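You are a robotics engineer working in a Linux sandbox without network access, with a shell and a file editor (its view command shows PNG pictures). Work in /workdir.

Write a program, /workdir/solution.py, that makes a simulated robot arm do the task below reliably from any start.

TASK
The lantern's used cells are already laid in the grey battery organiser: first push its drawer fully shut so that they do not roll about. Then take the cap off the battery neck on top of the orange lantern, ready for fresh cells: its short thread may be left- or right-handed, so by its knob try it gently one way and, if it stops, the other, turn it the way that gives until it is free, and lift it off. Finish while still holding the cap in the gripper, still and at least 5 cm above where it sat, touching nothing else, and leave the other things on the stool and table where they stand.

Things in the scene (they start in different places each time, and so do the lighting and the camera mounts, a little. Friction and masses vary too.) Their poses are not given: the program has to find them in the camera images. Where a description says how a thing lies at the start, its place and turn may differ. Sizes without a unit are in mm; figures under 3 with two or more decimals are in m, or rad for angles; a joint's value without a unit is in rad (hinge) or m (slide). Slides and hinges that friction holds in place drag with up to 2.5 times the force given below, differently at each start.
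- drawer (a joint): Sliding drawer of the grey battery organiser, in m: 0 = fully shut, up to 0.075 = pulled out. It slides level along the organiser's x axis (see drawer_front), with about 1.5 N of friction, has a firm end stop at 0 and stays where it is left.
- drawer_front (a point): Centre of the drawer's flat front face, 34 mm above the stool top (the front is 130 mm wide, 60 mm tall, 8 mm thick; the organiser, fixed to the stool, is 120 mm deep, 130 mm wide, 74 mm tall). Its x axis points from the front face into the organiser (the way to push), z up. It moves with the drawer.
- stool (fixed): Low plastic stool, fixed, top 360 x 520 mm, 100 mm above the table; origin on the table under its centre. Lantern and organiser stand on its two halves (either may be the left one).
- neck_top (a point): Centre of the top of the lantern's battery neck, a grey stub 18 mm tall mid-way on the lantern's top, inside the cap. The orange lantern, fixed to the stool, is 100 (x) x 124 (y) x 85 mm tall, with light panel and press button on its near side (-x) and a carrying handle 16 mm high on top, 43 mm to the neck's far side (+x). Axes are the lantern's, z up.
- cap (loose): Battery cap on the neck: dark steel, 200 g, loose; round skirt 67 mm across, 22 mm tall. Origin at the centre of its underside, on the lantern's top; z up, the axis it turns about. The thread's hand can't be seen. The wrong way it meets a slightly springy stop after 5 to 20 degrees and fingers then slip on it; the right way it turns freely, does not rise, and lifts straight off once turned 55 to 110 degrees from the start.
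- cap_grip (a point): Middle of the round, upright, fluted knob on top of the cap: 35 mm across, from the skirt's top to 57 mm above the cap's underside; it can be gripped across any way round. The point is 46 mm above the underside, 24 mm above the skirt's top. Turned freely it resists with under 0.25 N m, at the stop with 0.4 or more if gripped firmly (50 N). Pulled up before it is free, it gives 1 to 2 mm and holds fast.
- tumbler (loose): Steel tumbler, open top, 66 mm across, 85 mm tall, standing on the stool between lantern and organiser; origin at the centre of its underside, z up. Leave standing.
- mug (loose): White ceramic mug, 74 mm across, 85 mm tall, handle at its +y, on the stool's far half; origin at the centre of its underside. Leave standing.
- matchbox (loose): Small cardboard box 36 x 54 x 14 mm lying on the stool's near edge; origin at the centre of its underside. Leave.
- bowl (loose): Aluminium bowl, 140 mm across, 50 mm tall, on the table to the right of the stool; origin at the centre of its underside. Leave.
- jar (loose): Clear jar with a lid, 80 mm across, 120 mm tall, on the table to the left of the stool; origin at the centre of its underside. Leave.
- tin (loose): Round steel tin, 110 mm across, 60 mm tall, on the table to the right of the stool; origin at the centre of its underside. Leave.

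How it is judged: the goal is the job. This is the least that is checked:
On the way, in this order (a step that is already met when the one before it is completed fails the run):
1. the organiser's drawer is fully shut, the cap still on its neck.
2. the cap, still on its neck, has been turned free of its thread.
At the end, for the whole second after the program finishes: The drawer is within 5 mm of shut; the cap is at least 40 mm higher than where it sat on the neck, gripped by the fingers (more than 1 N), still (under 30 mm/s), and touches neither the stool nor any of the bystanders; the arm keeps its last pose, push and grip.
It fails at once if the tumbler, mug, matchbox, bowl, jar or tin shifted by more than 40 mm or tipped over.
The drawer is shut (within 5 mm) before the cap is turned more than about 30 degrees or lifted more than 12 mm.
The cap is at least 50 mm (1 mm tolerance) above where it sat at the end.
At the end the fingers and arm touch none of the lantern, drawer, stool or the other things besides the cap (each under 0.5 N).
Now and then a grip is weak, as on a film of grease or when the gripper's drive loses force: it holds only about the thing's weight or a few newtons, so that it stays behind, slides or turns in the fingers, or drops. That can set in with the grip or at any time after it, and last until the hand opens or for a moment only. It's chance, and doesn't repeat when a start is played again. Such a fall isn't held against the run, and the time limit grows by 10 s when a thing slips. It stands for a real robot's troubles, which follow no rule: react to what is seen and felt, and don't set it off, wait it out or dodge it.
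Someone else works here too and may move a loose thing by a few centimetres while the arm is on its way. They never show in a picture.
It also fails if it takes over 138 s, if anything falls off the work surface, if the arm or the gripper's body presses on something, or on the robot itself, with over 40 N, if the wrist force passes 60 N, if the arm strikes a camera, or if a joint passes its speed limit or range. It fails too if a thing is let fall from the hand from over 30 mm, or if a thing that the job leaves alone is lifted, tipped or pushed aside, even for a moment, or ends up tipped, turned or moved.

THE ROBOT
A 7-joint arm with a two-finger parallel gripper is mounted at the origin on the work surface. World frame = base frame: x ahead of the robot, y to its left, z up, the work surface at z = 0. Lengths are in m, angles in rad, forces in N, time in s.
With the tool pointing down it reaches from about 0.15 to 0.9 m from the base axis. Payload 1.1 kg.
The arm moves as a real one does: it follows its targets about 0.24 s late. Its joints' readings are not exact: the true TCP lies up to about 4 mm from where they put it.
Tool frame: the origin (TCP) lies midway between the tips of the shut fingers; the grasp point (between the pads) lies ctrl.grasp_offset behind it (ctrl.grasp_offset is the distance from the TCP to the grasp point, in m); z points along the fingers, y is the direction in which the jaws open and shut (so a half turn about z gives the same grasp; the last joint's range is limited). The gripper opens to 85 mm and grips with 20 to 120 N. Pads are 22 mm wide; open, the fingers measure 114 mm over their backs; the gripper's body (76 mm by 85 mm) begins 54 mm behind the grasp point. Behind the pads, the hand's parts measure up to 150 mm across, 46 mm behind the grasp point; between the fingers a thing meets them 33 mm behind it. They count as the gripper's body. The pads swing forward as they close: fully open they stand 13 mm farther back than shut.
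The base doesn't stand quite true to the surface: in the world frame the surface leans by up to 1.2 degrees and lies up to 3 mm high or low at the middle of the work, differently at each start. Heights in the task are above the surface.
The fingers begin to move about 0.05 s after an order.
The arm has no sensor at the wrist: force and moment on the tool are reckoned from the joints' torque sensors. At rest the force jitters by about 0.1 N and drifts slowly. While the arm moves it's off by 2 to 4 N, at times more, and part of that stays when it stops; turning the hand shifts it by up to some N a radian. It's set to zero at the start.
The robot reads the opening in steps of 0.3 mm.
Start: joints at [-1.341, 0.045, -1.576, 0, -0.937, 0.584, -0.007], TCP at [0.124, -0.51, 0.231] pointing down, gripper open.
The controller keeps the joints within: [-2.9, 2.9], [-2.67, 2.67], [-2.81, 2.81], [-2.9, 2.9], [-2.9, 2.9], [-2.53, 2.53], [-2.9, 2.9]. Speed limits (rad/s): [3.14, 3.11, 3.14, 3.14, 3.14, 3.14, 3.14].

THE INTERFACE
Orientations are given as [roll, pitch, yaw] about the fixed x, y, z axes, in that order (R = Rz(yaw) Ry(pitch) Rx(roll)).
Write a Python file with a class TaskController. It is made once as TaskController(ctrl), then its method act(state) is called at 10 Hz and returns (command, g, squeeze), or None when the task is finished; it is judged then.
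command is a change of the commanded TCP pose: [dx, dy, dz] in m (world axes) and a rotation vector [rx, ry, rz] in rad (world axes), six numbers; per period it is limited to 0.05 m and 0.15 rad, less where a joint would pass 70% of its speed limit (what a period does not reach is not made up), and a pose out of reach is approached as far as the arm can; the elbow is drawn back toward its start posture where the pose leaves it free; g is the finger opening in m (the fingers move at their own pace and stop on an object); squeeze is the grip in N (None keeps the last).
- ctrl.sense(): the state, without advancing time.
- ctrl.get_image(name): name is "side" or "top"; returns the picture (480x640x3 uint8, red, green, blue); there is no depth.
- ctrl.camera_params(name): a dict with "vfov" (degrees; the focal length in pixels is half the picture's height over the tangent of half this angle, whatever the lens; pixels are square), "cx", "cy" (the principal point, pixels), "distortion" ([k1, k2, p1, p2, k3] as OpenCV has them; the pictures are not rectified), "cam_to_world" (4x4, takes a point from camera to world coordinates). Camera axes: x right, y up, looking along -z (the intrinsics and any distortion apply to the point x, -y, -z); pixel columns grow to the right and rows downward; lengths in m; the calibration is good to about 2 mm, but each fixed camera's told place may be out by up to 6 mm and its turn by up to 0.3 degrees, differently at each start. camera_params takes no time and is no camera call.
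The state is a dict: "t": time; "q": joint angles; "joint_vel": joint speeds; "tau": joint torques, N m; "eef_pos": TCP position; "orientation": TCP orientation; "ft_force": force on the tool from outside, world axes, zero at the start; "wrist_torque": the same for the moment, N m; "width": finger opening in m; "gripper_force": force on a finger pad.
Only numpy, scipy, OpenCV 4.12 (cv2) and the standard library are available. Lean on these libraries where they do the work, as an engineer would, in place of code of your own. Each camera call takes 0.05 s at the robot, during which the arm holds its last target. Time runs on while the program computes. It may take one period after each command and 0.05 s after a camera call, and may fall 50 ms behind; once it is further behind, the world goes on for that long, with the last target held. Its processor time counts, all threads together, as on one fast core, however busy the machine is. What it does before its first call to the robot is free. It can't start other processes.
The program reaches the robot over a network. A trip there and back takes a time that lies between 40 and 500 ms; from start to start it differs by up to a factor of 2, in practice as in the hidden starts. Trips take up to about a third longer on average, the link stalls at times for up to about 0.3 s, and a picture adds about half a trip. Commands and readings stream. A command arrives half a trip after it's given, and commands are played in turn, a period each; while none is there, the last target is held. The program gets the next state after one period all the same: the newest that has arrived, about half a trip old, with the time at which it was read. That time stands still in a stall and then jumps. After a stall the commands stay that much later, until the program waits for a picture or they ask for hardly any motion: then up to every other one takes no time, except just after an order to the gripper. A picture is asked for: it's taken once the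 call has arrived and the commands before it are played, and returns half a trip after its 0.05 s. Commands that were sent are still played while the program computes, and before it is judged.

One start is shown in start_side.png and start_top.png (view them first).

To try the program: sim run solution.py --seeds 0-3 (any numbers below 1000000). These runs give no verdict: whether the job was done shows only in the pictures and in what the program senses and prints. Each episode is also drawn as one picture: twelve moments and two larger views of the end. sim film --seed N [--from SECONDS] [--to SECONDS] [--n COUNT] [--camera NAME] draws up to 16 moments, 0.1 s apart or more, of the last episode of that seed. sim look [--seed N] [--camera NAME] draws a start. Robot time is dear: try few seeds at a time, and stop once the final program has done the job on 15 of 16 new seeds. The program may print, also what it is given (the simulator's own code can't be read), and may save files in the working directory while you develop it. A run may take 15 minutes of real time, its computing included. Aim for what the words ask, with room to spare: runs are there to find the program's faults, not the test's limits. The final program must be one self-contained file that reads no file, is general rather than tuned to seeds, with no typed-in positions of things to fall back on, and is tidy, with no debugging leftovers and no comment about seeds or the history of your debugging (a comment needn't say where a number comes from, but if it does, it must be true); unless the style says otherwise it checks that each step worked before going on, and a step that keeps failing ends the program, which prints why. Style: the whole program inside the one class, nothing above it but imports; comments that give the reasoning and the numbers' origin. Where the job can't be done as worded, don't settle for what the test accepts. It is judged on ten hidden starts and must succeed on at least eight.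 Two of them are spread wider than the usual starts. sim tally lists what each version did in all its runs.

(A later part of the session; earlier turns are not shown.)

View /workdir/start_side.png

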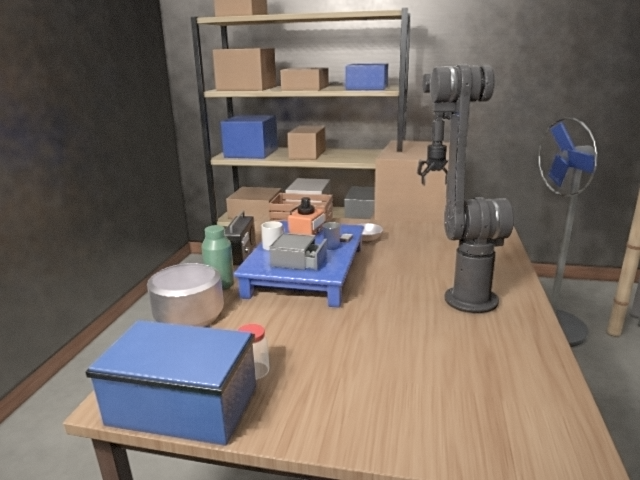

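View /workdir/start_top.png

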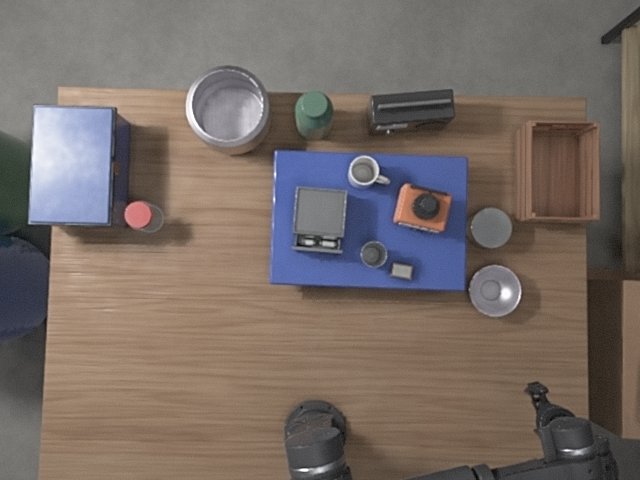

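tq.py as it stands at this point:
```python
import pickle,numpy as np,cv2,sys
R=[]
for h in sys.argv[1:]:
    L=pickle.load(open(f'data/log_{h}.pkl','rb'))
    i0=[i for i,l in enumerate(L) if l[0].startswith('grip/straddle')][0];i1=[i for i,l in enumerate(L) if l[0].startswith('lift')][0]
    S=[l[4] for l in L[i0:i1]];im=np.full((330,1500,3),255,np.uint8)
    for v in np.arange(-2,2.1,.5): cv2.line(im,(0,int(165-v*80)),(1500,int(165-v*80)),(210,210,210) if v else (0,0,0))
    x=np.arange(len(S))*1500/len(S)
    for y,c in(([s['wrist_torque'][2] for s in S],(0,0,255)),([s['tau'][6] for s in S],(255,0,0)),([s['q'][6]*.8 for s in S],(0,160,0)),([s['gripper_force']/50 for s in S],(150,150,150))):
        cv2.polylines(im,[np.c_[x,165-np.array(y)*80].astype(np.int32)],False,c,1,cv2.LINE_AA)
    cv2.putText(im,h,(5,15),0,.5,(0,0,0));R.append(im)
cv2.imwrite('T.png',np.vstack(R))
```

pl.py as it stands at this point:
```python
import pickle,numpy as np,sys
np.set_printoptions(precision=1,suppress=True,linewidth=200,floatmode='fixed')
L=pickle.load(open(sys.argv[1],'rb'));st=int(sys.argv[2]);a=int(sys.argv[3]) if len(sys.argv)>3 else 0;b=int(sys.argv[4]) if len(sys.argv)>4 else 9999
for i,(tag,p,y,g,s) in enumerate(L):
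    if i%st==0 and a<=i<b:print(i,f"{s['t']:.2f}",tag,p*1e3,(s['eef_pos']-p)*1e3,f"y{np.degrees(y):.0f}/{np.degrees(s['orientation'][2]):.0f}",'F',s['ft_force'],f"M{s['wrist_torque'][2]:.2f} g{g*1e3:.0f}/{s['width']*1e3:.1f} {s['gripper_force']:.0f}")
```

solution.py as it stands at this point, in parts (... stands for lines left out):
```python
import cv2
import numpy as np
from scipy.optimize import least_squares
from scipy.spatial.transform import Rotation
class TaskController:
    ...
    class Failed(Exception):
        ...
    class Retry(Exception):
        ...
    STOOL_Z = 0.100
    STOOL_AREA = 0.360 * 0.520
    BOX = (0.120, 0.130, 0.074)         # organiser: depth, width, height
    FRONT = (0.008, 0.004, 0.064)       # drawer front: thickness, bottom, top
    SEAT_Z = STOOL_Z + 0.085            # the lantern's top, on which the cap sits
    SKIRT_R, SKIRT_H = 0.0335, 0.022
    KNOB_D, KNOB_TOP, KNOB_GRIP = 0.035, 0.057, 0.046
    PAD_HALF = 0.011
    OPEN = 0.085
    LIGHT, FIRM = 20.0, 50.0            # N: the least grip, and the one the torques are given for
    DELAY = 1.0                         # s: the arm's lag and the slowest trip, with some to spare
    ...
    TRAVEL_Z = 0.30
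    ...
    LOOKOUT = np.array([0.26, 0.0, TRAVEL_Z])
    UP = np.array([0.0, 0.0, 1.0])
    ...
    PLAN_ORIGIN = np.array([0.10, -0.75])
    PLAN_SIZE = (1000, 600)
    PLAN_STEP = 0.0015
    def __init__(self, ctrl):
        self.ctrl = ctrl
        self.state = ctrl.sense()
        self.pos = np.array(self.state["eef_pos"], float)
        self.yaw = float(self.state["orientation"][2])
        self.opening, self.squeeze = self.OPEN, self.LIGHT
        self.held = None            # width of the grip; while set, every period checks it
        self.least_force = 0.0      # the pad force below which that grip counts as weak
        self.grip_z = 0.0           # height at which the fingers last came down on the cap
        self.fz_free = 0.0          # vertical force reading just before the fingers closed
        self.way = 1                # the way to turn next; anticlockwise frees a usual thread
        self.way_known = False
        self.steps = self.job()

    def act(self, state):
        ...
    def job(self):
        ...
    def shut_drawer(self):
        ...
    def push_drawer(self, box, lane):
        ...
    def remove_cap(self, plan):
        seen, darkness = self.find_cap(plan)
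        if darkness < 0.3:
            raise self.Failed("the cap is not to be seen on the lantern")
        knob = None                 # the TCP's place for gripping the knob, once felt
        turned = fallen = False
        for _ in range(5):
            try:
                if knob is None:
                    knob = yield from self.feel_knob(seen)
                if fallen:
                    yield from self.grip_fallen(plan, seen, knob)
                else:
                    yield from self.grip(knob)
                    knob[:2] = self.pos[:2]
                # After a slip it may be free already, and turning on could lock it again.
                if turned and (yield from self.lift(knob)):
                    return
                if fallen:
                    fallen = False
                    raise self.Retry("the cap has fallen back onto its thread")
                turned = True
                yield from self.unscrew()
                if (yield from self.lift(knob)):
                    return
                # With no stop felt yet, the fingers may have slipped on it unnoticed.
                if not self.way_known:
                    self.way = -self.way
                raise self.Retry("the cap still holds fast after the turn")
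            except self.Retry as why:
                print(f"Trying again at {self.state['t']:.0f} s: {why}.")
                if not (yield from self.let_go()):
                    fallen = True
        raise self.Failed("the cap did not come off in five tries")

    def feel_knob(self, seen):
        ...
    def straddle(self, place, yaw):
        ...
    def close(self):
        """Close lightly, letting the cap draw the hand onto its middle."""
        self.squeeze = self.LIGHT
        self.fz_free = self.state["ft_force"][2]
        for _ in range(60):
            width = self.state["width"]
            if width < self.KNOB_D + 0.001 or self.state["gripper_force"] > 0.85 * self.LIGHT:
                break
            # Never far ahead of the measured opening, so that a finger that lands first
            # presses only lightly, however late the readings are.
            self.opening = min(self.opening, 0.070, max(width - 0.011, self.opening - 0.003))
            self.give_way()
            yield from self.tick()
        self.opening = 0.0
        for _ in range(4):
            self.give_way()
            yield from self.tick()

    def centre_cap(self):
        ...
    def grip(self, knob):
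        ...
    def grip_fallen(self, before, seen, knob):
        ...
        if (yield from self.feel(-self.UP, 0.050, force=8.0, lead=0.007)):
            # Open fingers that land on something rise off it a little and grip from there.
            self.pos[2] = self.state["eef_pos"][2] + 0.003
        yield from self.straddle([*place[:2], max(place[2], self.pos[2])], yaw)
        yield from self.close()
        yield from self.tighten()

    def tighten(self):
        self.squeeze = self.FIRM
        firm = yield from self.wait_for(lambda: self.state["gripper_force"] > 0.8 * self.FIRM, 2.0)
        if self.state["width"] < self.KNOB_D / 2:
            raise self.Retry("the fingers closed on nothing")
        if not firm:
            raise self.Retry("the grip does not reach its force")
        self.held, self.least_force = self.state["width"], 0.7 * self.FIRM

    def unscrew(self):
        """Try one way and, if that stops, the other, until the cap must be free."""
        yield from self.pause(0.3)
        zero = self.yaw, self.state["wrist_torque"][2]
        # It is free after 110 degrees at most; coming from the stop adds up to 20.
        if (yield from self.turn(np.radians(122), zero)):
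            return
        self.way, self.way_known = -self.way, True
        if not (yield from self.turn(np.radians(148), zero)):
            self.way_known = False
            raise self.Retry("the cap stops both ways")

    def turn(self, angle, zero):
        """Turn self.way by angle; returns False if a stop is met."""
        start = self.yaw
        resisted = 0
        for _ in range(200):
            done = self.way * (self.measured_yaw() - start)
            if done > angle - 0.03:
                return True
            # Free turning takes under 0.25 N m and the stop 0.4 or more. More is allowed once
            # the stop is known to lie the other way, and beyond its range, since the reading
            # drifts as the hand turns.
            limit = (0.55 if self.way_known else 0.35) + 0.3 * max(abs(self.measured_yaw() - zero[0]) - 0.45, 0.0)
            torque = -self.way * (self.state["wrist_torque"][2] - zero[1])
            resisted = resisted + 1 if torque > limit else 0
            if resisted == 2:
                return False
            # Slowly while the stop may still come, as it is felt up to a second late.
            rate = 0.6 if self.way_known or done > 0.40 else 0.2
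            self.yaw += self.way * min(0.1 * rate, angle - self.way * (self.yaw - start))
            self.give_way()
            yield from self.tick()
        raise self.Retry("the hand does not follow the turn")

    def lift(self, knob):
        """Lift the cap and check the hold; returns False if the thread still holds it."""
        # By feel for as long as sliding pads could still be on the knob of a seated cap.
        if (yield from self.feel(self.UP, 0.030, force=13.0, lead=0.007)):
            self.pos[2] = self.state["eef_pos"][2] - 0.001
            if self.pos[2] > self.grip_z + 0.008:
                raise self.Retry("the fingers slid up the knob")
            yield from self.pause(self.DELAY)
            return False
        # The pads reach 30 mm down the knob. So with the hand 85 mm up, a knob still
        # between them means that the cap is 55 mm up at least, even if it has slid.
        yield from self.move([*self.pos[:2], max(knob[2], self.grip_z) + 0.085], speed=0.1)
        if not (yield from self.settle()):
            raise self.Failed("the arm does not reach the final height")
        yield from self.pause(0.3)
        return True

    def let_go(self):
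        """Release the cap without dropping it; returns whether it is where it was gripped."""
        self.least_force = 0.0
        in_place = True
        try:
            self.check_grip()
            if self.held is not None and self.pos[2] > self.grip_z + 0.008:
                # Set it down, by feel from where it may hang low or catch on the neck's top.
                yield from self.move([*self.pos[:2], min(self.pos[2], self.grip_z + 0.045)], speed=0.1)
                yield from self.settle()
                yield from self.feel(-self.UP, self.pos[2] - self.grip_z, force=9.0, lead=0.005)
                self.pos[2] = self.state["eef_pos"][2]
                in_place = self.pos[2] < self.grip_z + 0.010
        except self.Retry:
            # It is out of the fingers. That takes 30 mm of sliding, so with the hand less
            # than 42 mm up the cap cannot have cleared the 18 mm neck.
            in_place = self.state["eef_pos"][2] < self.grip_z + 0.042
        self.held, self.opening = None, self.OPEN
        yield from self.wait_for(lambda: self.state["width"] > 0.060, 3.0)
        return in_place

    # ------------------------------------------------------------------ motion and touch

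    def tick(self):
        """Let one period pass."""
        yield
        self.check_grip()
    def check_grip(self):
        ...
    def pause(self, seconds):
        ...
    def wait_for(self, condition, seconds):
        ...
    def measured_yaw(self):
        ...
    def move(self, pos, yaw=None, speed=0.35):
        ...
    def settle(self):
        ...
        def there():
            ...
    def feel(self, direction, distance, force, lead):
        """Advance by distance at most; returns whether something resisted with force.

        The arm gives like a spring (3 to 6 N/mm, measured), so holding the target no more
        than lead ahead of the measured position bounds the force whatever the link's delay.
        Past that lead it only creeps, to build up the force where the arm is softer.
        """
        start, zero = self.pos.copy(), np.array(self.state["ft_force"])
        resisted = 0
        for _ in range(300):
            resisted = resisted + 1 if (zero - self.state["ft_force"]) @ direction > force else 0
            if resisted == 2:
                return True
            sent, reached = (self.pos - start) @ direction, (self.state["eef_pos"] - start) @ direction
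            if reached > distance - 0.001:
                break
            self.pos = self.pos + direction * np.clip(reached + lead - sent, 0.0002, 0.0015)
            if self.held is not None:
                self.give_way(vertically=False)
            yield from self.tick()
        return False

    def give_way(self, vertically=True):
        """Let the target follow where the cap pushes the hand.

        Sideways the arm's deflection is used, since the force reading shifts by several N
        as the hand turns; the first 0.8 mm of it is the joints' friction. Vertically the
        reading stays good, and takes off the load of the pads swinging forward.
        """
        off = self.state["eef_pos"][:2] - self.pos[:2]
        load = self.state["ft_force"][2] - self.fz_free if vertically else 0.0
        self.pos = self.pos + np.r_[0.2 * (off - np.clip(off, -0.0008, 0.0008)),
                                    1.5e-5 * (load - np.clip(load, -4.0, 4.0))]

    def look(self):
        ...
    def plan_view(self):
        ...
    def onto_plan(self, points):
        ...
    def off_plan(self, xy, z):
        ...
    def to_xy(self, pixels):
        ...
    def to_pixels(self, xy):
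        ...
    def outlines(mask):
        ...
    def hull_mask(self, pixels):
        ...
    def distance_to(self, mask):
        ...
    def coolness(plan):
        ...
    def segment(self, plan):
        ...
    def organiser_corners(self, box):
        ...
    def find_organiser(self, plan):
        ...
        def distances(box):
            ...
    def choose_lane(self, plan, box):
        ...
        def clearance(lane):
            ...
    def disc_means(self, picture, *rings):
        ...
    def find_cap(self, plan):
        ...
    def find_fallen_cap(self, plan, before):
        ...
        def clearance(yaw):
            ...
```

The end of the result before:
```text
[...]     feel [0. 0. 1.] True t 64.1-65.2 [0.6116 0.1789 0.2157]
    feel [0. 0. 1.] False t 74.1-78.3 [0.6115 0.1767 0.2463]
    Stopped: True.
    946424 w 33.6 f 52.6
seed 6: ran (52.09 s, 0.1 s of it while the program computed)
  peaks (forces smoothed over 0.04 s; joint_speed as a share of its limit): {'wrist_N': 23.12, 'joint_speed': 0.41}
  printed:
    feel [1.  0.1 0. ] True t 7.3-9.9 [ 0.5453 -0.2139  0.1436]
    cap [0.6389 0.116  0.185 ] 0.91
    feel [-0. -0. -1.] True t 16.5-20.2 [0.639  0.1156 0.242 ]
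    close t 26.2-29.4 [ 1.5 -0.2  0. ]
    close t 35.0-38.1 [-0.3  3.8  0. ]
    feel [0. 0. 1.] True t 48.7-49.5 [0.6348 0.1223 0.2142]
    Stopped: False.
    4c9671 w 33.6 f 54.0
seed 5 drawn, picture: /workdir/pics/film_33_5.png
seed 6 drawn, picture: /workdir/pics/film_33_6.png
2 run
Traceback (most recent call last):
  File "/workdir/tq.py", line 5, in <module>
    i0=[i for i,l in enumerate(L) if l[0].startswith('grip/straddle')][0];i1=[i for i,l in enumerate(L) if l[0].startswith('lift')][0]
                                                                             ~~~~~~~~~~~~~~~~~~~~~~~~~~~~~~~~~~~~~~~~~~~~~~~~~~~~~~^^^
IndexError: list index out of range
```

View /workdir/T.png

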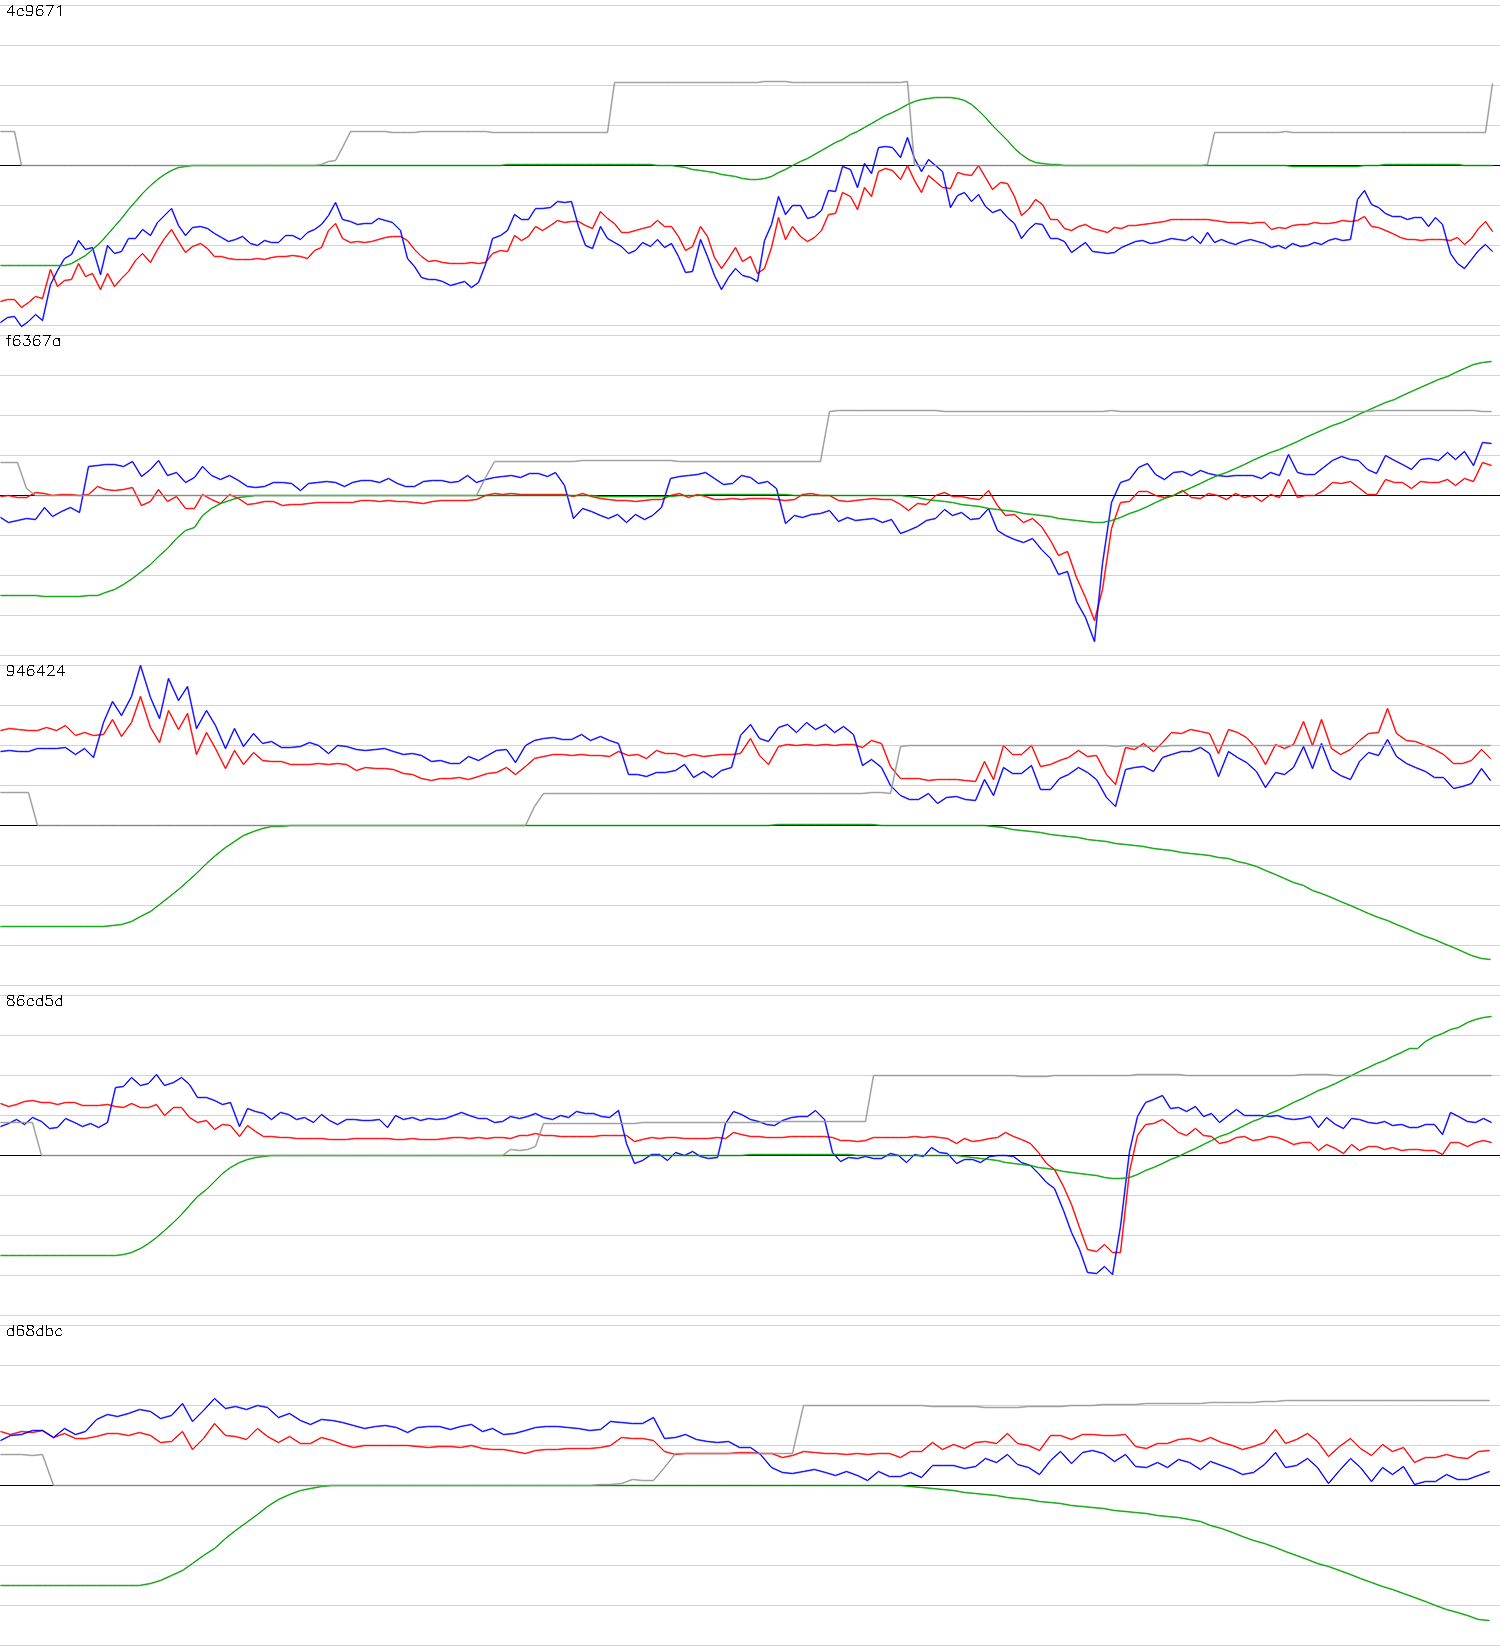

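```bash
cd /workdir; sed -i "s/;i1=.*/;i1=len(L)/" tq.py; python3 tq.py 4c9671 946424;  python3 pl.py data/log_946424.pkl 3 450 530 | cut -c1-170; python3 pl.py data/log_4c9671.pkl 3 430 530 | cut -c1-170
```

View /workdir/T.png

```text
450 46.23 unscrew [611.9 178.3 213.1] [ 0.3 -0.2  0.7] y128/114 F [ 3.6 -4.6 -0.4] M1.14 g0/33.9 36
453 46.53 unscrew [611.9 178.3 213.1] [ 0.3 -0.2  0.7] y135/121 F [ 3.6 -3.8 -1.3] M1.02 g0/33.9 36
456 46.83 unscrew [611.9 178.3 213.1] [ 0.3 -0.1  0.8] y142/128 F [ 3.2 -3.1  2.2] M0.94 g0/33.9 36
459 47.12 unscrew [611.9 178.3 213.1] [ 0.3 -0.1  0.8] y149/135 F [ 3.2 -2.9  1.1] M0.78 g0/33.9 37
462 47.43 unscrew [611.9 178.3 213.1] [ 0.3 -0.1  0.8] y156/142 F [ 3.7 -3.0  1.2] M0.86 g0/33.9 36
465 47.73 unscrew [611.9 178.3 213.1] [ 0.3 -0.4  0.8] y163/149 F [ 3.0 -5.7  1.4] M0.70 g0/33.9 36
468 48.03 unscrew [611.9 178.3 213.1] [ 0.3 -0.5  0.8] y170/156 F [ 2.5 -6.7  0.4] M0.48 g0/33.9 36
471 48.34 unscrew/pause [611.9 178.3 213.1] [ 0.3 -0.5  0.8] y174/163 F [ 2.8 -6.7  2.3] M0.38 g0/33.9 36
474 48.63 unscrew/pause [611.9 178.3 213.1] [ 0.3 -0.4  0.8] y174/169 F [ 2.2 -4.7  0.5] M0.27 g0/33.9 36
477 48.92 unscrew/pause [611.9 178.3 213.1] [ 0.3 -0.4  0.8] y174/173 F [ 2.8 -5.9 -0.0] M0.04 g0/33.9 36
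480 49.23 unscrew/pause [611.9 178.3 213.1] [ 0.3 -0.4  0.8] y174/174 F [ 3.2 -4.7 -2.7] M0.13 g0/33.9 36
483 49.53 unscrew/lift/feel/feel [611.9 178.3 217.6] [ 0.3 -0.4 -3.7] y174/174 F [ 3.0 -5.1 -2.6] M-0.01 g0/33.9 36
486 49.83 unscrew/lift/feel/feel [611.9 178.3 220.9] [ 0.3 -0.4 -6.9] y174/174 F [ 3.2 -5.7 -3.0] M-0.12 g0/33.9 36
489 50.13 unscrew/lift/feel/feel [611.9 178.3 221.7] [-0.9 -0.7 -5.7] y174/174 F [ 4.2 -4.0 -2.8] M0.27 g0/33.9 36
492 50.43 let_go/settle/wait_for [611.9 178.3 223.0] [-0.3 -0.6 -2.4] y174/174 F [ 4.9 -2.7 -1.6] M0.69 g0/33.6 54
495 50.73 let_go/feel/feel [611.9 178.3 221.5] [ 0.3 -0.4  1.2] y174/174 F [ 4.7 -3.2 -3.4] M0.55 g0/33.6 54
498 51.04 let_go/feel/feel [611.9 178.3 218.3] [ 0.1 -0.3  5.3] y174/174 F [ 4.0 -3.3 -3.9] M0.40 g0/33.6 54
501 51.34 let_go/feel/feel [611.9 178.3 217.7] [ 0.1 -0.3  5.9] y174/174 F [ 4.3 -3.5 -3.6] M0.44 g0/33.6 54
504 51.64 let_go/feel/feel [611.9 178.3 217.1] [-0.1 -0.4  4.4] y174/174 F [ 5.1 -2.1 -1.4] M0.63 g0/33.6 54
507 51.93 let_go/feel/feel [611.9 178.3 215.7] [ 0.0 -0.4  4.8] y174/174 F [ 3.3 -2.5  2.6] M0.49 g0/33.6 55
510 52.24 let_go/feel/feel [611.9 178.3 214.9] [-0.3 -0.7  3.3] y174/174 F [ 2.8 -5.7  2.3] M0.21 g0/33.6 55
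513 52.53 let_go/wait_for [611.9 178.3 217.9] [ 0.0 -0.7 -0.0] y174/174 F [ 2.3 -6.1  8.4] M0.24 g85/33.6 55
516 52.83 let_go/wait_for [611.9 178.3 217.9] [ 0.3 -0.8 -0.2] y174/174 F [ 1.0 -7.5 14.6] M0.18 g85/33.6 56
519 53.13 let_go/wait_for [611.9 178.3 217.9] [ 0.7 -0.6 -2.7] y174/174 F [ 4.0 -3.7 -0.3] M0.32 g85/70.7 0
522 53.44 grip/straddle/move [611.9 178.3 217.8] [ 0.2 -0.8 -1.2] y169/174 F [ 4.8 -4.3  0.6] M0.46 g85/84.9 0
525 53.74 grip/straddle/move [611.9 178.3 217.4] [ 0.2 -0.8  0.1] y157/173 F [ 4.7 -4.0  1.3] M0.45 g85/84.9 0
528 54.03 grip/straddle/move [611.9 178.3 216.9] [ 0.1 -0.8  0.7] y140/169 F [ 3.9 -3.6 -0.1] M0.42 g85/84.9 0
432 44.02 unscrew [640.4 118.5 213.9] [ 0.7 -0.6 -0.1] y-63/-49 F [-4.8  3.1  8.8] M0.38 g0/33.6 51
435 44.31 unscrew [640.4 118.5 214.0] [ 0.8 -0.7 -0.2] y-69/-55 F [-5.3  5.5  6.5] M-0.10 g0/33.6 51
438 44.61 unscrew [640.4 118.5 214.1] [ 0.8 -0.7 -0.3] y-76/-62 F [-3.5  2.9  8.6] M0.16 g0/33.6 51
441 44.92 unscrew [640.4 118.5 214.2] [ 0.8 -0.7 -0.4] y-83/-69 F [-2.1 -0.1  6.4] M0.26 g0/33.6 51
444 45.22 unscrew [640.4 118.5 214.3] [ 0.5 -0.8 -0.5] y-90/-76 F [-2.6  0.8  7.4] M-0.18 g0/33.6 51
447 45.52 unscrew [640.4 118.5 214.4] [ 0.4 -0.8 -0.6] y-97/-83 F [-4.4 -0.7  8.4] M0.19 g0/33.6 51
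450 45.81 unscrew [640.4 118.5 214.5] [-0.0 -0.9 -0.8] y-104/-90 F [-4.2 -1.5  7.5] M0.34 g0/33.6 51
453 46.12 unscrew [640.4 118.4 214.7] [-0.3 -0.8 -0.9] y-111/-97 F [-4.5 -0.4  9.3] M0.24 g0/33.6 51
456 46.42 unscrew [640.4 118.4 214.8] [-0.2 -0.8 -1.0] y-118/-104 F [-1.4 -1.2  6.1] M0.06 g0/33.6 50
459 46.72 unscrew [640.4 118.4 214.9] [-0.5 -0.6 -1.0] y-124/-110 F [-4.8  4.3  7.6] M0.33 g0/33.6 51
462 47.02 unscrew [640.3 118.4 215.0] [-1.7  1.3 -1.2] y-131/-117 F [-7.0  7.6  9.0] M0.56 g0/33.6 51
465 47.32 unscrew [639.6 119.0 215.2] [-2.2  2.7 -1.3] y-138/-124 F [-6.9 14.2 10.4] M0.68 g0/33.6 51
468 47.62 unscrew [639.0 120.3 215.3] [-1.1  2.7 -1.2] y-145/-131 F [-9.0  8.4 13.2] M0.70 g0/33.6 51
471 47.92 unscrew/pause [639.0 120.6 215.5] [-2.0  2.0 -1.4] y-147/-137 F [-8.3  5.1 15.6] M1.18 g0/33.6 51
474 48.22 unscrew/pause [639.0 120.6 215.5] [-3.6  1.7 -1.5] y-147/-144 F [-11.0   5.4  17.1] M1.35 g0/33.6 52
477 48.51 unscrew/pause [639.0 120.6 215.5] [-4.1  1.7 -1.5] y-147/-147 F [-12.2   6.2  18.1] M1.48 g0/33.6 52
480 48.82 unscrew/lift/feel/feel [638.3 120.8 217.0] [-3.4  1.6 -3.0] y-147/-147 F [-12.4   5.5  18.0] M1.68 g0/33.6 52
483 49.12 unscrew/lift/feel/feel [637.0 121.2 221.0] [-2.2  1.2 -7.0] y-147/-147 F [-12.2   5.5  17.6] M1.65 g0/33.6 52
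486 49.42 unscrew/lift/feel/feel [636.3 121.4 221.6] [-1.5  1.0 -7.5] y-147/-147 F [-6.1  4.5 -1.2] M1.64 g0/33.6 50
489 49.71 unscrew/lift/pause [636.2 121.4 213.2] [-1.5  0.9  1.1] y-147/-147 F [ -1.2   3.6 -12.7] M1.49 g0/33.6 51
492 50.02 unscrew/lift/pause [636.2 121.4 213.2] [-1.6  0.9  0.9] y-147/-147 F [-3.2  3.4  3.1] M1.53 g0/33.6 53
495 50.32 unscrew/lift/pause [636.2 121.4 213.2] [-1.6  1.1  0.7] y-147/-147 F [-5.4  3.8 12.8] M1.40 g0/33.6 54
```

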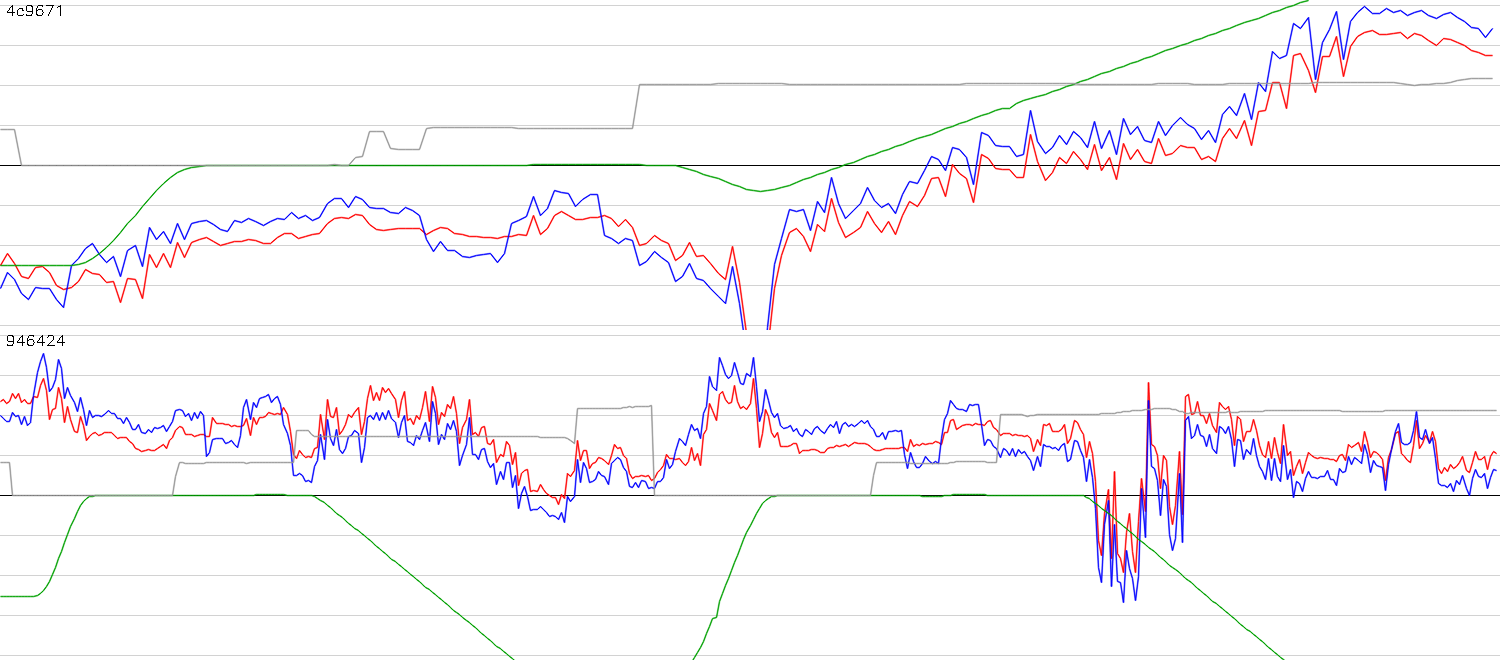

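```bash
cd /workdir; python3 pl.py data/log_946424.pkl 2 392 420 | cut -c1-170;  python3 pl.py data/log_946424.pkl 2 484 494 | cut -c1-170; python3 pl.py data/log_946424.pkl 2 616 700 | cut -c1-170
```

```text
392 40.42 grip/centre_cap/centre_cap/move [611.9 178.3 213.1] [-0.6  2.9  0.8] y16/16 F [  1.6 -10.6   3.3] M1.03 g0/34.5 20
394 40.63 grip/centre_cap/centre_cap/pause [611.9 178.3 213.1] [-0.6  2.9  0.8] y16/16 F [  1.7 -10.7   3.1] M1.01 g0/34.5 20
396 40.83 grip/centre_cap/centre_cap/pause [611.9 178.3 213.1] [-0.6  2.9  0.8] y16/16 F [  1.7 -10.6   3.2] M1.01 g0/34.5 20
398 41.04 grip/tighten/wait_for [611.9 178.3 213.1] [-0.5  2.5  0.8] y16/16 F [-0.6 -5.5  0.9] M1.01 g0/34.2 20
400 41.23 grip/tighten/wait_for [611.9 178.3 213.1] [-0.0  0.7  0.8] y16/16 F [ 0.8 -3.8  0.2] M0.51 g0/34.2 20
402 41.43 unscrew [611.9 178.3 213.1] [ 0.2 -0.1  0.8] y18/16 F [ 0.1 -3.4  0.9] M0.55 g0/33.9 41
404 41.63 unscrew [611.9 178.3 213.1] [ 0.3 -0.4  0.7] y23/16 F [ 0.6 -3.2 -0.5] M0.47 g0/33.9 41
406 41.84 unscrew [611.9 178.3 213.1] [ 0.3 -0.4  0.7] y28/16 F [ 0.3 -3.1 -0.8] M0.47 g0/33.9 38
408 42.03 unscrew [611.9 178.3 213.1] [ 0.3 -0.4  0.7] y32/19 F [-0.5 -3.2 -1.7] M0.60 g0/33.9 36
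410 42.24 unscrew [611.9 178.3 213.1] [ 0.3 -0.4  0.7] y37/23 F [ 0.1 -4.1 -1.3] M0.69 g0/33.9 36
412 42.42 unscrew [611.9 178.3 213.1] [ 0.3 -0.4  0.7] y41/27 F [-0.4 -5.2 -2.8] M0.99 g0/33.9 36
414 42.64 unscrew [611.9 178.3 213.1] [ 0.3 -0.4  0.7] y46/32 F [-1.5 -5.1 -1.3] M1.09 g0/33.9 36
416 42.83 unscrew [611.9 178.3 213.1] [ 0.3 -0.4  0.7] y50/36 F [-0.8 -3.9 -1.9] M0.81 g0/33.9 36
418 43.04 unscrew [611.9 178.3 213.1] [ 0.3 -0.4  0.7] y55/41 F [-0.7 -4.8 -1.9] M1.01 g0/33.9 36
484 49.63 unscrew/lift/feel/feel [611.9 178.3 219.1] [ 0.3 -0.4 -5.2] y174/174 F [ 2.9 -5.1 -2.6] M-0.03 g0/33.9 36
486 49.83 unscrew/lift/feel/feel [611.9 178.3 220.9] [ 0.3 -0.4 -6.9] y174/174 F [ 3.2 -5.7 -3.0] M-0.12 g0/33.9 36
488 50.04 unscrew/lift/feel/feel [611.9 178.3 221.3] [-0.4 -0.6 -6.6] y174/174 F [ 3.5 -5.2 -2.1] M-0.05 g0/33.9 36
490 50.23 unscrew/lift/feel/feel [611.9 178.3 223.0] [-1.2 -0.8 -5.1] y174/174 F [ 3.0 -4.0 -2.7] M0.23 g0/33.9 34
492 50.43 let_go/settle/wait_for [611.9 178.3 223.0] [-0.3 -0.6 -2.4] y174/174 F [ 4.9 -2.7 -1.6] M0.69 g0/33.6 54
616 62.84 grip/centre_cap/centre_cap/pause [610.1 184.1 213.2] [ 1.5 -4.2  0.6] y16/16 F [  1.1 -15.4  11.3] M0.85 g0/34.5 21
618 63.03 grip/centre_cap/centre_cap/move [610.9 181.2 213.2] [ 0.6 -1.2  0.6] y16/16 F [  1.4 -15.8  11.3] M0.88 g0/34.5 21
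620 63.23 grip/centre_cap/centre_cap/pause [611.8 178.2 213.2] [-0.2  1.7  0.6] y16/16 F [  1.4 -15.9  11.4] M0.87 g0/34.5 21
622 63.43 grip/centre_cap/centre_cap/pause [611.8 178.2 213.2] [-0.2  1.7  0.6] y16/16 F [  1.3 -15.9  11.4] M0.88 g0/34.5 21
624 63.63 grip/centre_cap/centre_cap/pause [611.8 178.2 213.2] [-0.2  1.7  0.6] y16/16 F [  0.7 -14.1  10.9] M0.87 g0/34.5 21
626 63.83 grip/tighten/wait_for [611.8 178.2 213.2] [-0.2  1.4  0.5] y16/16 F [-2.6 -6.3  8.4] M0.93 g0/34.5 21
628 64.03 grip/tighten/wait_for [611.8 178.2 213.2] [-0.2  1.3  0.5] y16/16 F [-2.9 -5.0  8.0] M0.81 g0/34.5 20
630 64.23 lift/feel/feel [611.8 178.3 214.7] [-0.2  1.2 -0.9] y16/16 F [-5.3 -5.1 14.6] M0.77 g0/33.6 50
632 64.44 lift/feel/feel [611.8 178.4 217.7] [-0.2  1.0 -3.9] y16/16 F [-5.4 -5.1 14.6] M0.77 g0/33.6 50
634 64.63 lift/feel/feel [611.8 178.5 220.7] [-0.2  1.0 -6.9] y16/16 F [-5.3 -5.0 14.7] M0.75 g0/33.6 50
636 64.83 lift/feel/feel [611.8 178.6 221.1] [-0.2  0.9 -7.3] y16/16 F [-5.4 -4.9 14.7] M0.74 g0/33.6 50
638 65.04 lift/feel/feel [611.8 178.6 221.5] [-0.2  0.8 -7.6] y16/16 F [-2.5 -4.6  5.1] M0.74 g0/33.6 49
640 65.23 lift/feel/feel [611.8 178.6 221.9] [-0.2  0.3 -6.2] y16/16 F [ 1.7 -4.5 -1.5] M0.54 g0/33.6 50
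642 65.43 lift/pause [611.8 178.6 214.7] [-0.1 -0.1  4.0] y16/16 F [ 1.0 -4.3 -1.7] M0.61 g0/33.6 50
644 65.62 lift/pause [611.8 178.6 214.7] [-0.0 -0.3  6.3] y16/16 F [-1.8 -3.9 -1.9] M0.86 g0/33.6 50
646 65.83 lift/pause [611.8 178.6 214.7] [ 0.0 -0.4  7.2] y16/16 F [-1.3 -3.8 -2.0] M0.79 g0/33.6 50
648 66.04 lift/pause [611.8 178.6 214.7] [ 0.1 -0.4  5.7] y16/16 F [-1.1 -4.0 -0.3] M0.79 g0/33.6 50
650 66.24 lift/pause [611.8 178.6 214.7] [-0.0 -0.4  3.4] y16/16 F [-1.2 -4.3 -0.4] M0.88 g0/33.6 50
652 66.42 unscrew [611.8 178.6 214.7] [ 0.0 -0.4  2.6] y21/16 F [-0.7 -3.8 -0.9] M0.71 g0/33.6 50
654 66.63 unscrew [611.8 178.6 214.7] [-0.0 -0.4  1.1] y25/16 F [-1.3 -4.5 -0.9] M0.90 g0/33.6 50
656 66.83 unscrew [611.8 178.6 214.7] [-0.0 -0.4  0.8] y30/17 F [-2.1 -3.3 -2.1] M0.75 g0/33.6 50
658 67.03 unscrew [611.8 178.6 214.7] [-0.0 -0.9  0.7] y35/19 F [-0.9 -9.4  0.8] M0.67 g0/33.6 50
660 67.23 unscrew [611.8 178.5 214.7] [ 0.2 -1.8  0.7] y39/23 F [ -3.8 -12.2   2.3] M0.17 g0/33.6 50
662 67.43 unscrew [611.8 178.1 214.7] [ 0.5 -1.5  0.7] y44/28 F [ -0.4 -10.6   1.4] M-0.76 g0/33.6 51
664 67.63 unscrew [611.8 177.9 214.7] [ 0.3 -1.1  0.6] y48/32 F [-2.5 -5.2  4.5] M0.07 g0/33.6 51
666 67.83 unscrew [611.8 177.8 214.7] [ 0.3 -1.0  0.6] y53/37 F [ 0.0 -4.1  2.0] M0.29 g0/33.6 51
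668 68.03 unscrew [611.8 177.7 214.7] [ 0.0 -0.9  0.6] y57/41 F [-3.5 -5.7  5.2] M-0.79 g0/33.6 52
670 68.22 unscrew [611.8 177.6 214.8] [-0.3 -1.0  0.5] y62/46 F [-7.6 -9.7 11.0] M-0.47 g0/33.6 52
672 68.43 unscrew [611.8 177.5 215.0] [-0.7 -1.2  0.4] y67/50 F [ -8.7 -10.6  11.3] M-0.70 g0/33.6 53
674 68.63 unscrew [611.8 177.3 215.1] [-0.7 -1.0  0.2] y71/55 F [ -7.1 -11.1  11.7] M-0.34 g0/33.6 53
676 68.83 unscrew [611.8 177.2 215.3] [-1.1 -1.3  0.0] y76/60 F [ -8.9 -13.8  17.6] M-0.21 g0/33.6 53
678 69.04 unscrew [611.7 177.1 215.7] [0.3 0.9 0.2] y80/65 F [-7.3  3.4 23.9] M0.63 g0/33.6 54
680 69.24 unscrew [611.7 177.2 216.3] [-0.1  0.6 -0.3] y85/69 F [-11.9  -5.6  25.1] M0.49 g0/33.6 54
682 69.43 unscrew [611.7 177.2 217.0] [-0.7 -0.1 -1.0] y90/74 F [-9.8 -9.9 24.1] M0.50 g0/33.6 54
684 69.64 unscrew [611.7 177.2 217.6] [-1.0 -0.8 -1.6] y94/78 F [ -9.9 -10.4  24.9] M-0.14 g0/33.6 54
686 69.83 unscrew [611.6 177.2 218.1] [-1.1 -0.9 -2.3] y99/83 F [-10.0 -12.5  19.1] M-0.13 g0/33.6 53
688 70.03 unscrew [611.6 177.2 218.4] [-0.9 -0.7 -2.8] y103/87 F [-3.1 -8.2  7.4] M-0.24 g0/33.6 52
690 70.23 unscrew [611.6 177.2 218.5] [-0.0  0.3 -3.3] y108/92 F [  6.1  -1.7 -15.9] M1.26 g0/33.6 51
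692 70.43 unscrew [611.6 177.2 218.1] [-0.1  0.3 -3.1] y112/97 F [  1.8  -2.2 -11.0] M1.02 g0/33.6 52
694 70.62 unscrew [611.6 177.2 217.9] [-0.2  0.3 -2.8] y117/101 F [  1.1  -1.1 -10.8] M0.99 g0/33.6 52
696 70.83 unscrew [611.6 177.2 217.7] [-0.2  0.3 -2.6] y122/106 F [  0.3  -2.0 -10.6] M0.89 g0/33.6 52
698 71.04 unscrew [611.6 177.2 217.5] [-0.1  0.2 -2.4] y126/111 F [  0.4  -6.3 -11.4] M0.87 g0/33.6 52
```

```bash
cd /workdir; python3 - <<'E'
s=open('solution.py').read()
def sub(a,b,new):
    global s
    i=s.index(a);j=s.index(b,i);s=s[:i]+new+s[j:]
def rep(a,b):
    global s
    assert s.count(a)==1,a
    s=s.replace(a,b)
rep("""        self.way_known = False
        self.steps""","""        self.way_known = False      # the stop has been felt the other way
        self.may_be_free = False    # the cap has been turned far enough to try lifting it
        self.torque_zero = 0.0
        self.steps""")
rep("turned = fallen = False","fallen = False")
sub("                # After a slip it may be free","            except self.Retry as why",'''                # After a slip the cap may be free already.
                if self.may_be_free and (yield from self.lift(knob)):
                    return
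                if fallen:
                    fallen = False
                    raise self.Retry("the cap has fallen back onto its thread")
                yield from self.unscrew_and_lift(knob)
                return
''')
sub("    def tighten","        # The pads reach 30 mm",'''    def tighten(self):
        self.squeeze = self.FIRM
        # The pads swing forward as they close and press the cap down; 2 mm up eases that.
        yield from self.move(self.pos + 0.002 * self.UP)
        firm = yield from self.wait_for(lambda: self.state["gripper_force"] > 0.9 * self.FIRM, 1.5)
        if self.state["width"] < self.KNOB_D / 2:
            raise self.Retry("the fingers closed on nothing")
        if not firm:
            raise self.Retry("the grip does not reach its force")
        # A sound grip was measured within 2 N below its order, weak ones 9 N or more below.
        self.held, self.least_force = self.state["width"], 0.85 * self.FIRM
        yield from self.pause(0.5)

    def unscrew_and_lift(self, knob):
        """Try one way and, if that stops, the other; turn until the cap is free and lift it."""
        middle, self.torque_zero = self.yaw, self.state["wrist_torque"][2]
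        # It is free after 110 degrees at most, and an end stop was felt from about 120 on.
        target = middle + self.way * np.radians(115)
        for _ in range(3):
            stop = yield from self.turn(target)
            if stop is None:
                if (yield from self.lift(knob)):
                    return
                # With no stop felt yet, the fingers may have slipped on it unnoticed.
                if not self.way_known:
                    self.way = -self.way
                self.way_known = False
                raise self.Retry("the cap still holds fast after the turn")
            # Back from the stop: up to 20 degrees to the start, 110 to come free, and about
            # 10 by which the stop has sprung. The last joint allows 166 degrees either way.
            target = np.clip(self.yaw - self.way * np.radians(141), middle - 2.75, middle + 2.75)
            if self.may_be_free:
                # This may be the end stop, just short of which the cap is free.
                yield from self.move(self.pos, stop - self.way * np.radians(20))
                yield from self.settle()
                if (yield from self.lift(knob)):
                    return
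            self.way, self.way_known = -self.way, True
        self.way_known = False
        raise self.Retry("the cap stops both ways")

    def turn(self, target):
        """Turn self.way to the target yaw; returns the yaw at which a stop was felt, if any."""
        start, last, resisted = self.yaw, self.measured_yaw(), 0
        # With this grip the stop was measured at about 1.5 N m; free turning takes under 0.25
        # and the reading jitters by up to 0.3. A softer stop, if missed, shows at the lift.
        limit = 0.8 if self.way_known else 0.5
        for _ in range(200):
            yaw = self.measured_yaw()
            done = self.way * (yaw - start)
            if self.way * (target - yaw) < 0.02:
                return None
            self.may_be_free |= done > np.radians(45)
            # The reading drifts by up to 1 N m a radian; the stop builds up far faster.
            torque, drift = self.state["wrist_torque"][2] - self.torque_zero, abs(yaw - last)
            if abs(torque) < limit:
                self.torque_zero += np.clip(torque, -drift, drift)
            last = yaw
            # The end stop shows first by pushing the hand sideways.
            pushed = np.linalg.norm(self.state["eef_pos"][:2] - self.pos[:2]) > 0.0026
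            stopped = -self.way * torque > limit or (pushed and self.may_be_free and done > 0.35)
            resisted = resisted + 1 if stopped else 0
            if resisted == 2:
                return yaw
            # Slowly while the stop is still to be expected, as it is felt up to a second late.
            step = 0.045 if self.way_known or done > 0.45 else 0.018
            self.yaw += np.clip(target - self.yaw, -step, step)
            self.give_way()
            yield from self.tick()
        raise self.Retry("the hand does not follow the turn")

    def lift(self, knob):
        """Lift the cap and check the hold; returns False if the thread still holds it."""
        # Whatever the pads still press down with goes first, and is not the thread's pull.
        pressing = max(self.state["ft_force"][2] - self.fz_free - 2.0, 0.0)
        # By feel for as long as sliding pads could still be on the knob of a seated cap.
        if (yield from self.feel(self.UP, 0.028, force=13.0 + pressing, lead=0.007)):
            self.pos[2] = self.state["eef_pos"][2] - 0.001
            if self.pos[2] > self.grip_z + 0.008:
                raise self.Retry("the fingers slid up the knob")
            yield from self.pause(self.DELAY)
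            return False
''')
rep("self.give_way(vertically=False)","self.give_way()")
sub("    def give_way","    def look",'''    def give_way(self):
        """Let the target follow where the cap pushes the hand sideways.

        The arm's deflection is used, since the force reading shifts by several N as the
        hand turns. Its first 0.8 mm is also seen in free air, and is left alone.
        """
        off = self.state["eef_pos"][:2] - self.pos[:2]
        self.pos = self.pos + np.append(0.2 * (off - np.clip(off, -0.0008, 0.0008)), 0.0)

''')
open('solution.py','w').write(s)
w=open('wrap.txt').read()
i=w.index("    def turn");j=w.index("    def act")
w=w[:i]+'''    def turn(s,a):
        n=len(s.L);y=s.yaw;s.T=[];r=yield from super().turn(a)
        D=[np.linalg.norm((l[4]['eef_pos']-l[1])[:2])*1e3 for l in s.L[n:]]
        print('turn',s.way,'free' if r is None else 'STOP','%.0f deg'%np.degrees(s.measured_yaw()-y),'tq max %.2f'%max(s.T),'defl %.1f'%max(D[12:]+[0]),'gf %.1f'%min(l[4]['gripper_force'] for l in s.L[n:]),'t %.1f'%s.state['t']);return r
    T=[]
'''+w[j:].replace("        g=s.steps","        s.T.append(-s.way*(st['wrist_torque'][2]-s.torque_zero))\n        g=s.steps")
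open('wrap.txt','w').write(w)
E
cat solution.py wrap.txt > dbg.py; sim run dbg.py --seeds 6,7,8,9,10,13 | grep -v -e lane -e drawn
```

```text
seed 6: ran (52.79 s, 0.22 s of it while the program computed)
  peaks (forces smoothed over 0.04 s; joint_speed as a share of its limit): {'wrist_N': 20.46, 'joint_speed': 0.41}
  printed:
    box [ 0.5519 -0.1825  0.1223  0.0431]
    feel [1.  0.1 0. ] True t 7.4-9.9 [ 0.5453 -0.2139  0.1436]
    box [ 0.5518 -0.182   0.1188 -0.0011]
    cap [0.6389 0.116  0.185 ] 0.91
    feel [-0. -0. -1.] True t 16.5-20.1 [0.639  0.1156 0.2419]
    close t 25.9-29.1 [ 1.5 -0.2  0. ]
    close t 34.6-37.7 [-0.4  3.8  0. ]
    turn 1 STOP 19 deg tq max 0.64 defl 1.8 gf 51.1 t 40.9
    turn -1 free -140 deg tq max 0.44 defl 0.5 gf 51.1 t 47.0
    feel [0. 0. 1.] False t 47.0-49.5 [0.64   0.1182 0.2413]
    Done: the drawer is shut and the cap is held above the lantern.
    4c9671 w 33.6 f 51.4
seed 7: ran (56.67 s, 0.1 s of it while the program computed)
  peaks (forces smoothed over 0.04 s; joint_speed as a share of its limit): {'wrist_N': 23.42, 'joint_speed': 0.42}
  printed:
    box [ 0.5463  0.2055 -0.1112  0.0535]
    feel [ 1.  -0.1  0. ] True t 7.8-10.6 [0.5396 0.2359 0.1437]
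    box [ 0.5465  0.207  -0.1213 -0.0044]
    cap [ 0.619  -0.0932  0.185 ] 0.96
    feel [-0. -0. -1.] True t 17.3-21.5 [ 0.6191 -0.0937  0.2413]
    close t 28.1-31.3 [-0.  -0.3  0. ]
    close t 37.3-40.4 [1.2 3.2 0. ]
    turn 1 STOP 19 deg tq max 0.69 defl 1.6 gf 49.8 t 43.8
    turn -1 free -140 deg tq max 0.16 defl 1.4 gf 50.2 t 50.1
    feel [0. 0. 1.] False t 50.1-53.1 [ 0.62   -0.0913  0.2418]
    Done: the drawer is shut and the cap is held above the lantern.
    c0887b w 33.6 f 51.9
seed 8: ran (60.07 s, 0.29 s of it while the program computed)
  peaks (forces smoothed over 0.04 s; joint_speed as a share of its limit): {'wrist_N': 21.44, 'joint_speed': 0.41}
  printed:
    box [ 0.5129  0.0226 -0.0566  0.0386]
    feel [ 1.  -0.1  0. ] True t 7.1-10.5 [ 0.5023 -0.0071  0.1437]
    box [ 5.129e-01  2.190e-02 -4.820e-02 -5.000e-04]
    cap [0.5949 0.2981 0.185 ] 1.12
    feel [-0. -0. -1.] True t 17.5-22.5 [0.5949 0.2979 0.2395]
    close t 29.5-32.7 [3.2 1.7 0. ]
    close t 39.1-42.2 [-2.   3.7  0. ]
    turn 1 STOP 26 deg tq max 0.93 defl 1.7 gf 50.6 t 46.5
    turn -1 free -140 deg tq max 0.27 defl 1.0 gf 50.7 t 52.8
    feel [0. 0. 1.] False t 52.8-56.3 [0.5973 0.3015 0.2394]
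    Done: the drawer is shut and the cap is held above the lantern.
    3b69ef w 33.6 f 51.0
seed 9: ran (57.21 s, 0.14 s of it while the program computed)
  peaks (forces smoothed over 0.04 s; joint_speed as a share of its limit): {'wrist_N': 26.09, 'joint_speed': 0.41}
  printed:
    box [ 0.515  -0.118  -0.1185  0.0485]
    feel [ 1.  -0.1  0. ] True t 7.4-10.0 [ 0.4984 -0.1465  0.1437]
    box [ 0.5151 -0.1177 -0.1238 -0.0013]
    cap [0.5949 0.1646 0.185 ] 0.97
    feel [-0. -0. -1.] True t 16.6-21.6 [0.595  0.1642 0.2381]
    close t 28.2-31.4 [-2.2 -1.   0. ]
    close t 37.6-40.8 [-0.1  0.9  0. ]
    turn 1 STOP 21 deg tq max 0.92 defl 2.2 gf 52.1 t 44.4
    turn -1 free -140 deg tq max 0.26 defl 1.1 gf 52.6 t 50.6
    feel [0. 0. 1.] False t 50.6-53.6 [0.5933 0.1613 0.2374]
    Done: the drawer is shut and the cap is held above the lantern.
    491127 w 33.6 f 54.1
seed 10: ran (57.07 s, 0.17 s of it while the program computed)
  peaks (forces smoothed over 0.04 s; joint_speed as a share of its limit): {'wrist_N': 25.66, 'joint_speed': 0.41}
  printed:
    box [ 0.568   0.1002 -0.1253  0.0308]
    feel [ 1.  -0.1  0. ] True t 7.2-10.7 [0.5672 0.13   0.1437]
    box [ 0.5681  0.1003 -0.127  -0.0036]
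    cap [ 0.6136 -0.1719  0.185 ] 0.8
    feel [-0. -0. -1.] True t 17.3-21.6 [ 0.6137 -0.1723  0.2398]
    close t 27.8-31.0 [ 4.3 -1.7  0. ]
    close t 37.1-40.3 [0.5 0.8 0. ]
    turn 1 STOP 23 deg tq max 1.16 defl 2.4 gf 49.8 t 44.1
    turn -1 free -140 deg tq max 0.49 defl 1.8 gf 52.0 t 50.3
    feel [0. 0. 1.] False t 50.3-53.5 [ 0.6227 -0.177   0.2396]
    Done: the drawer is shut and the cap is held above the lantern.
    f62d3a w 33.6 f 53.5
seed 13: ran (56.88 s, 0.17 s of it while the program computed)
  peaks (forces smoothed over 0.04 s; joint_speed as a share of its limit): {'wrist_N': 23.64, 'joint_speed': 0.41}
  printed:
    box [0.5552 0.1996 0.0684 0.0572]
    feel [1.  0.1 0. ] True t 7.8-10.4 [0.5361 0.2282 0.1426]
    box [ 0.5554  0.1986  0.0789 -0.0022]
    cap [ 0.6433 -0.0788  0.185 ] 0.77
    feel [-0. -0. -1.] True t 17.0-21.3 [ 0.6434 -0.0794  0.2391]
    close t 27.9-31.1 [-2.3  0.1  0. ]
    close t 37.1-40.3 [-0.  -3.2  0. ]
    turn 1 STOP 23 deg tq max 1.23 defl 2.0 gf 53.0 t 44.1
    turn -1 free -140 deg tq max 0.48 defl 1.3 gf 53.2 t 50.3
    feel [0. 0. 1.] False t 50.3-53.3 [ 0.6402 -0.086   0.2389]
    Done: the drawer is shut and the cap is held above the lantern.
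    8f32d5 w 33.6 f 53.8
6 run
```

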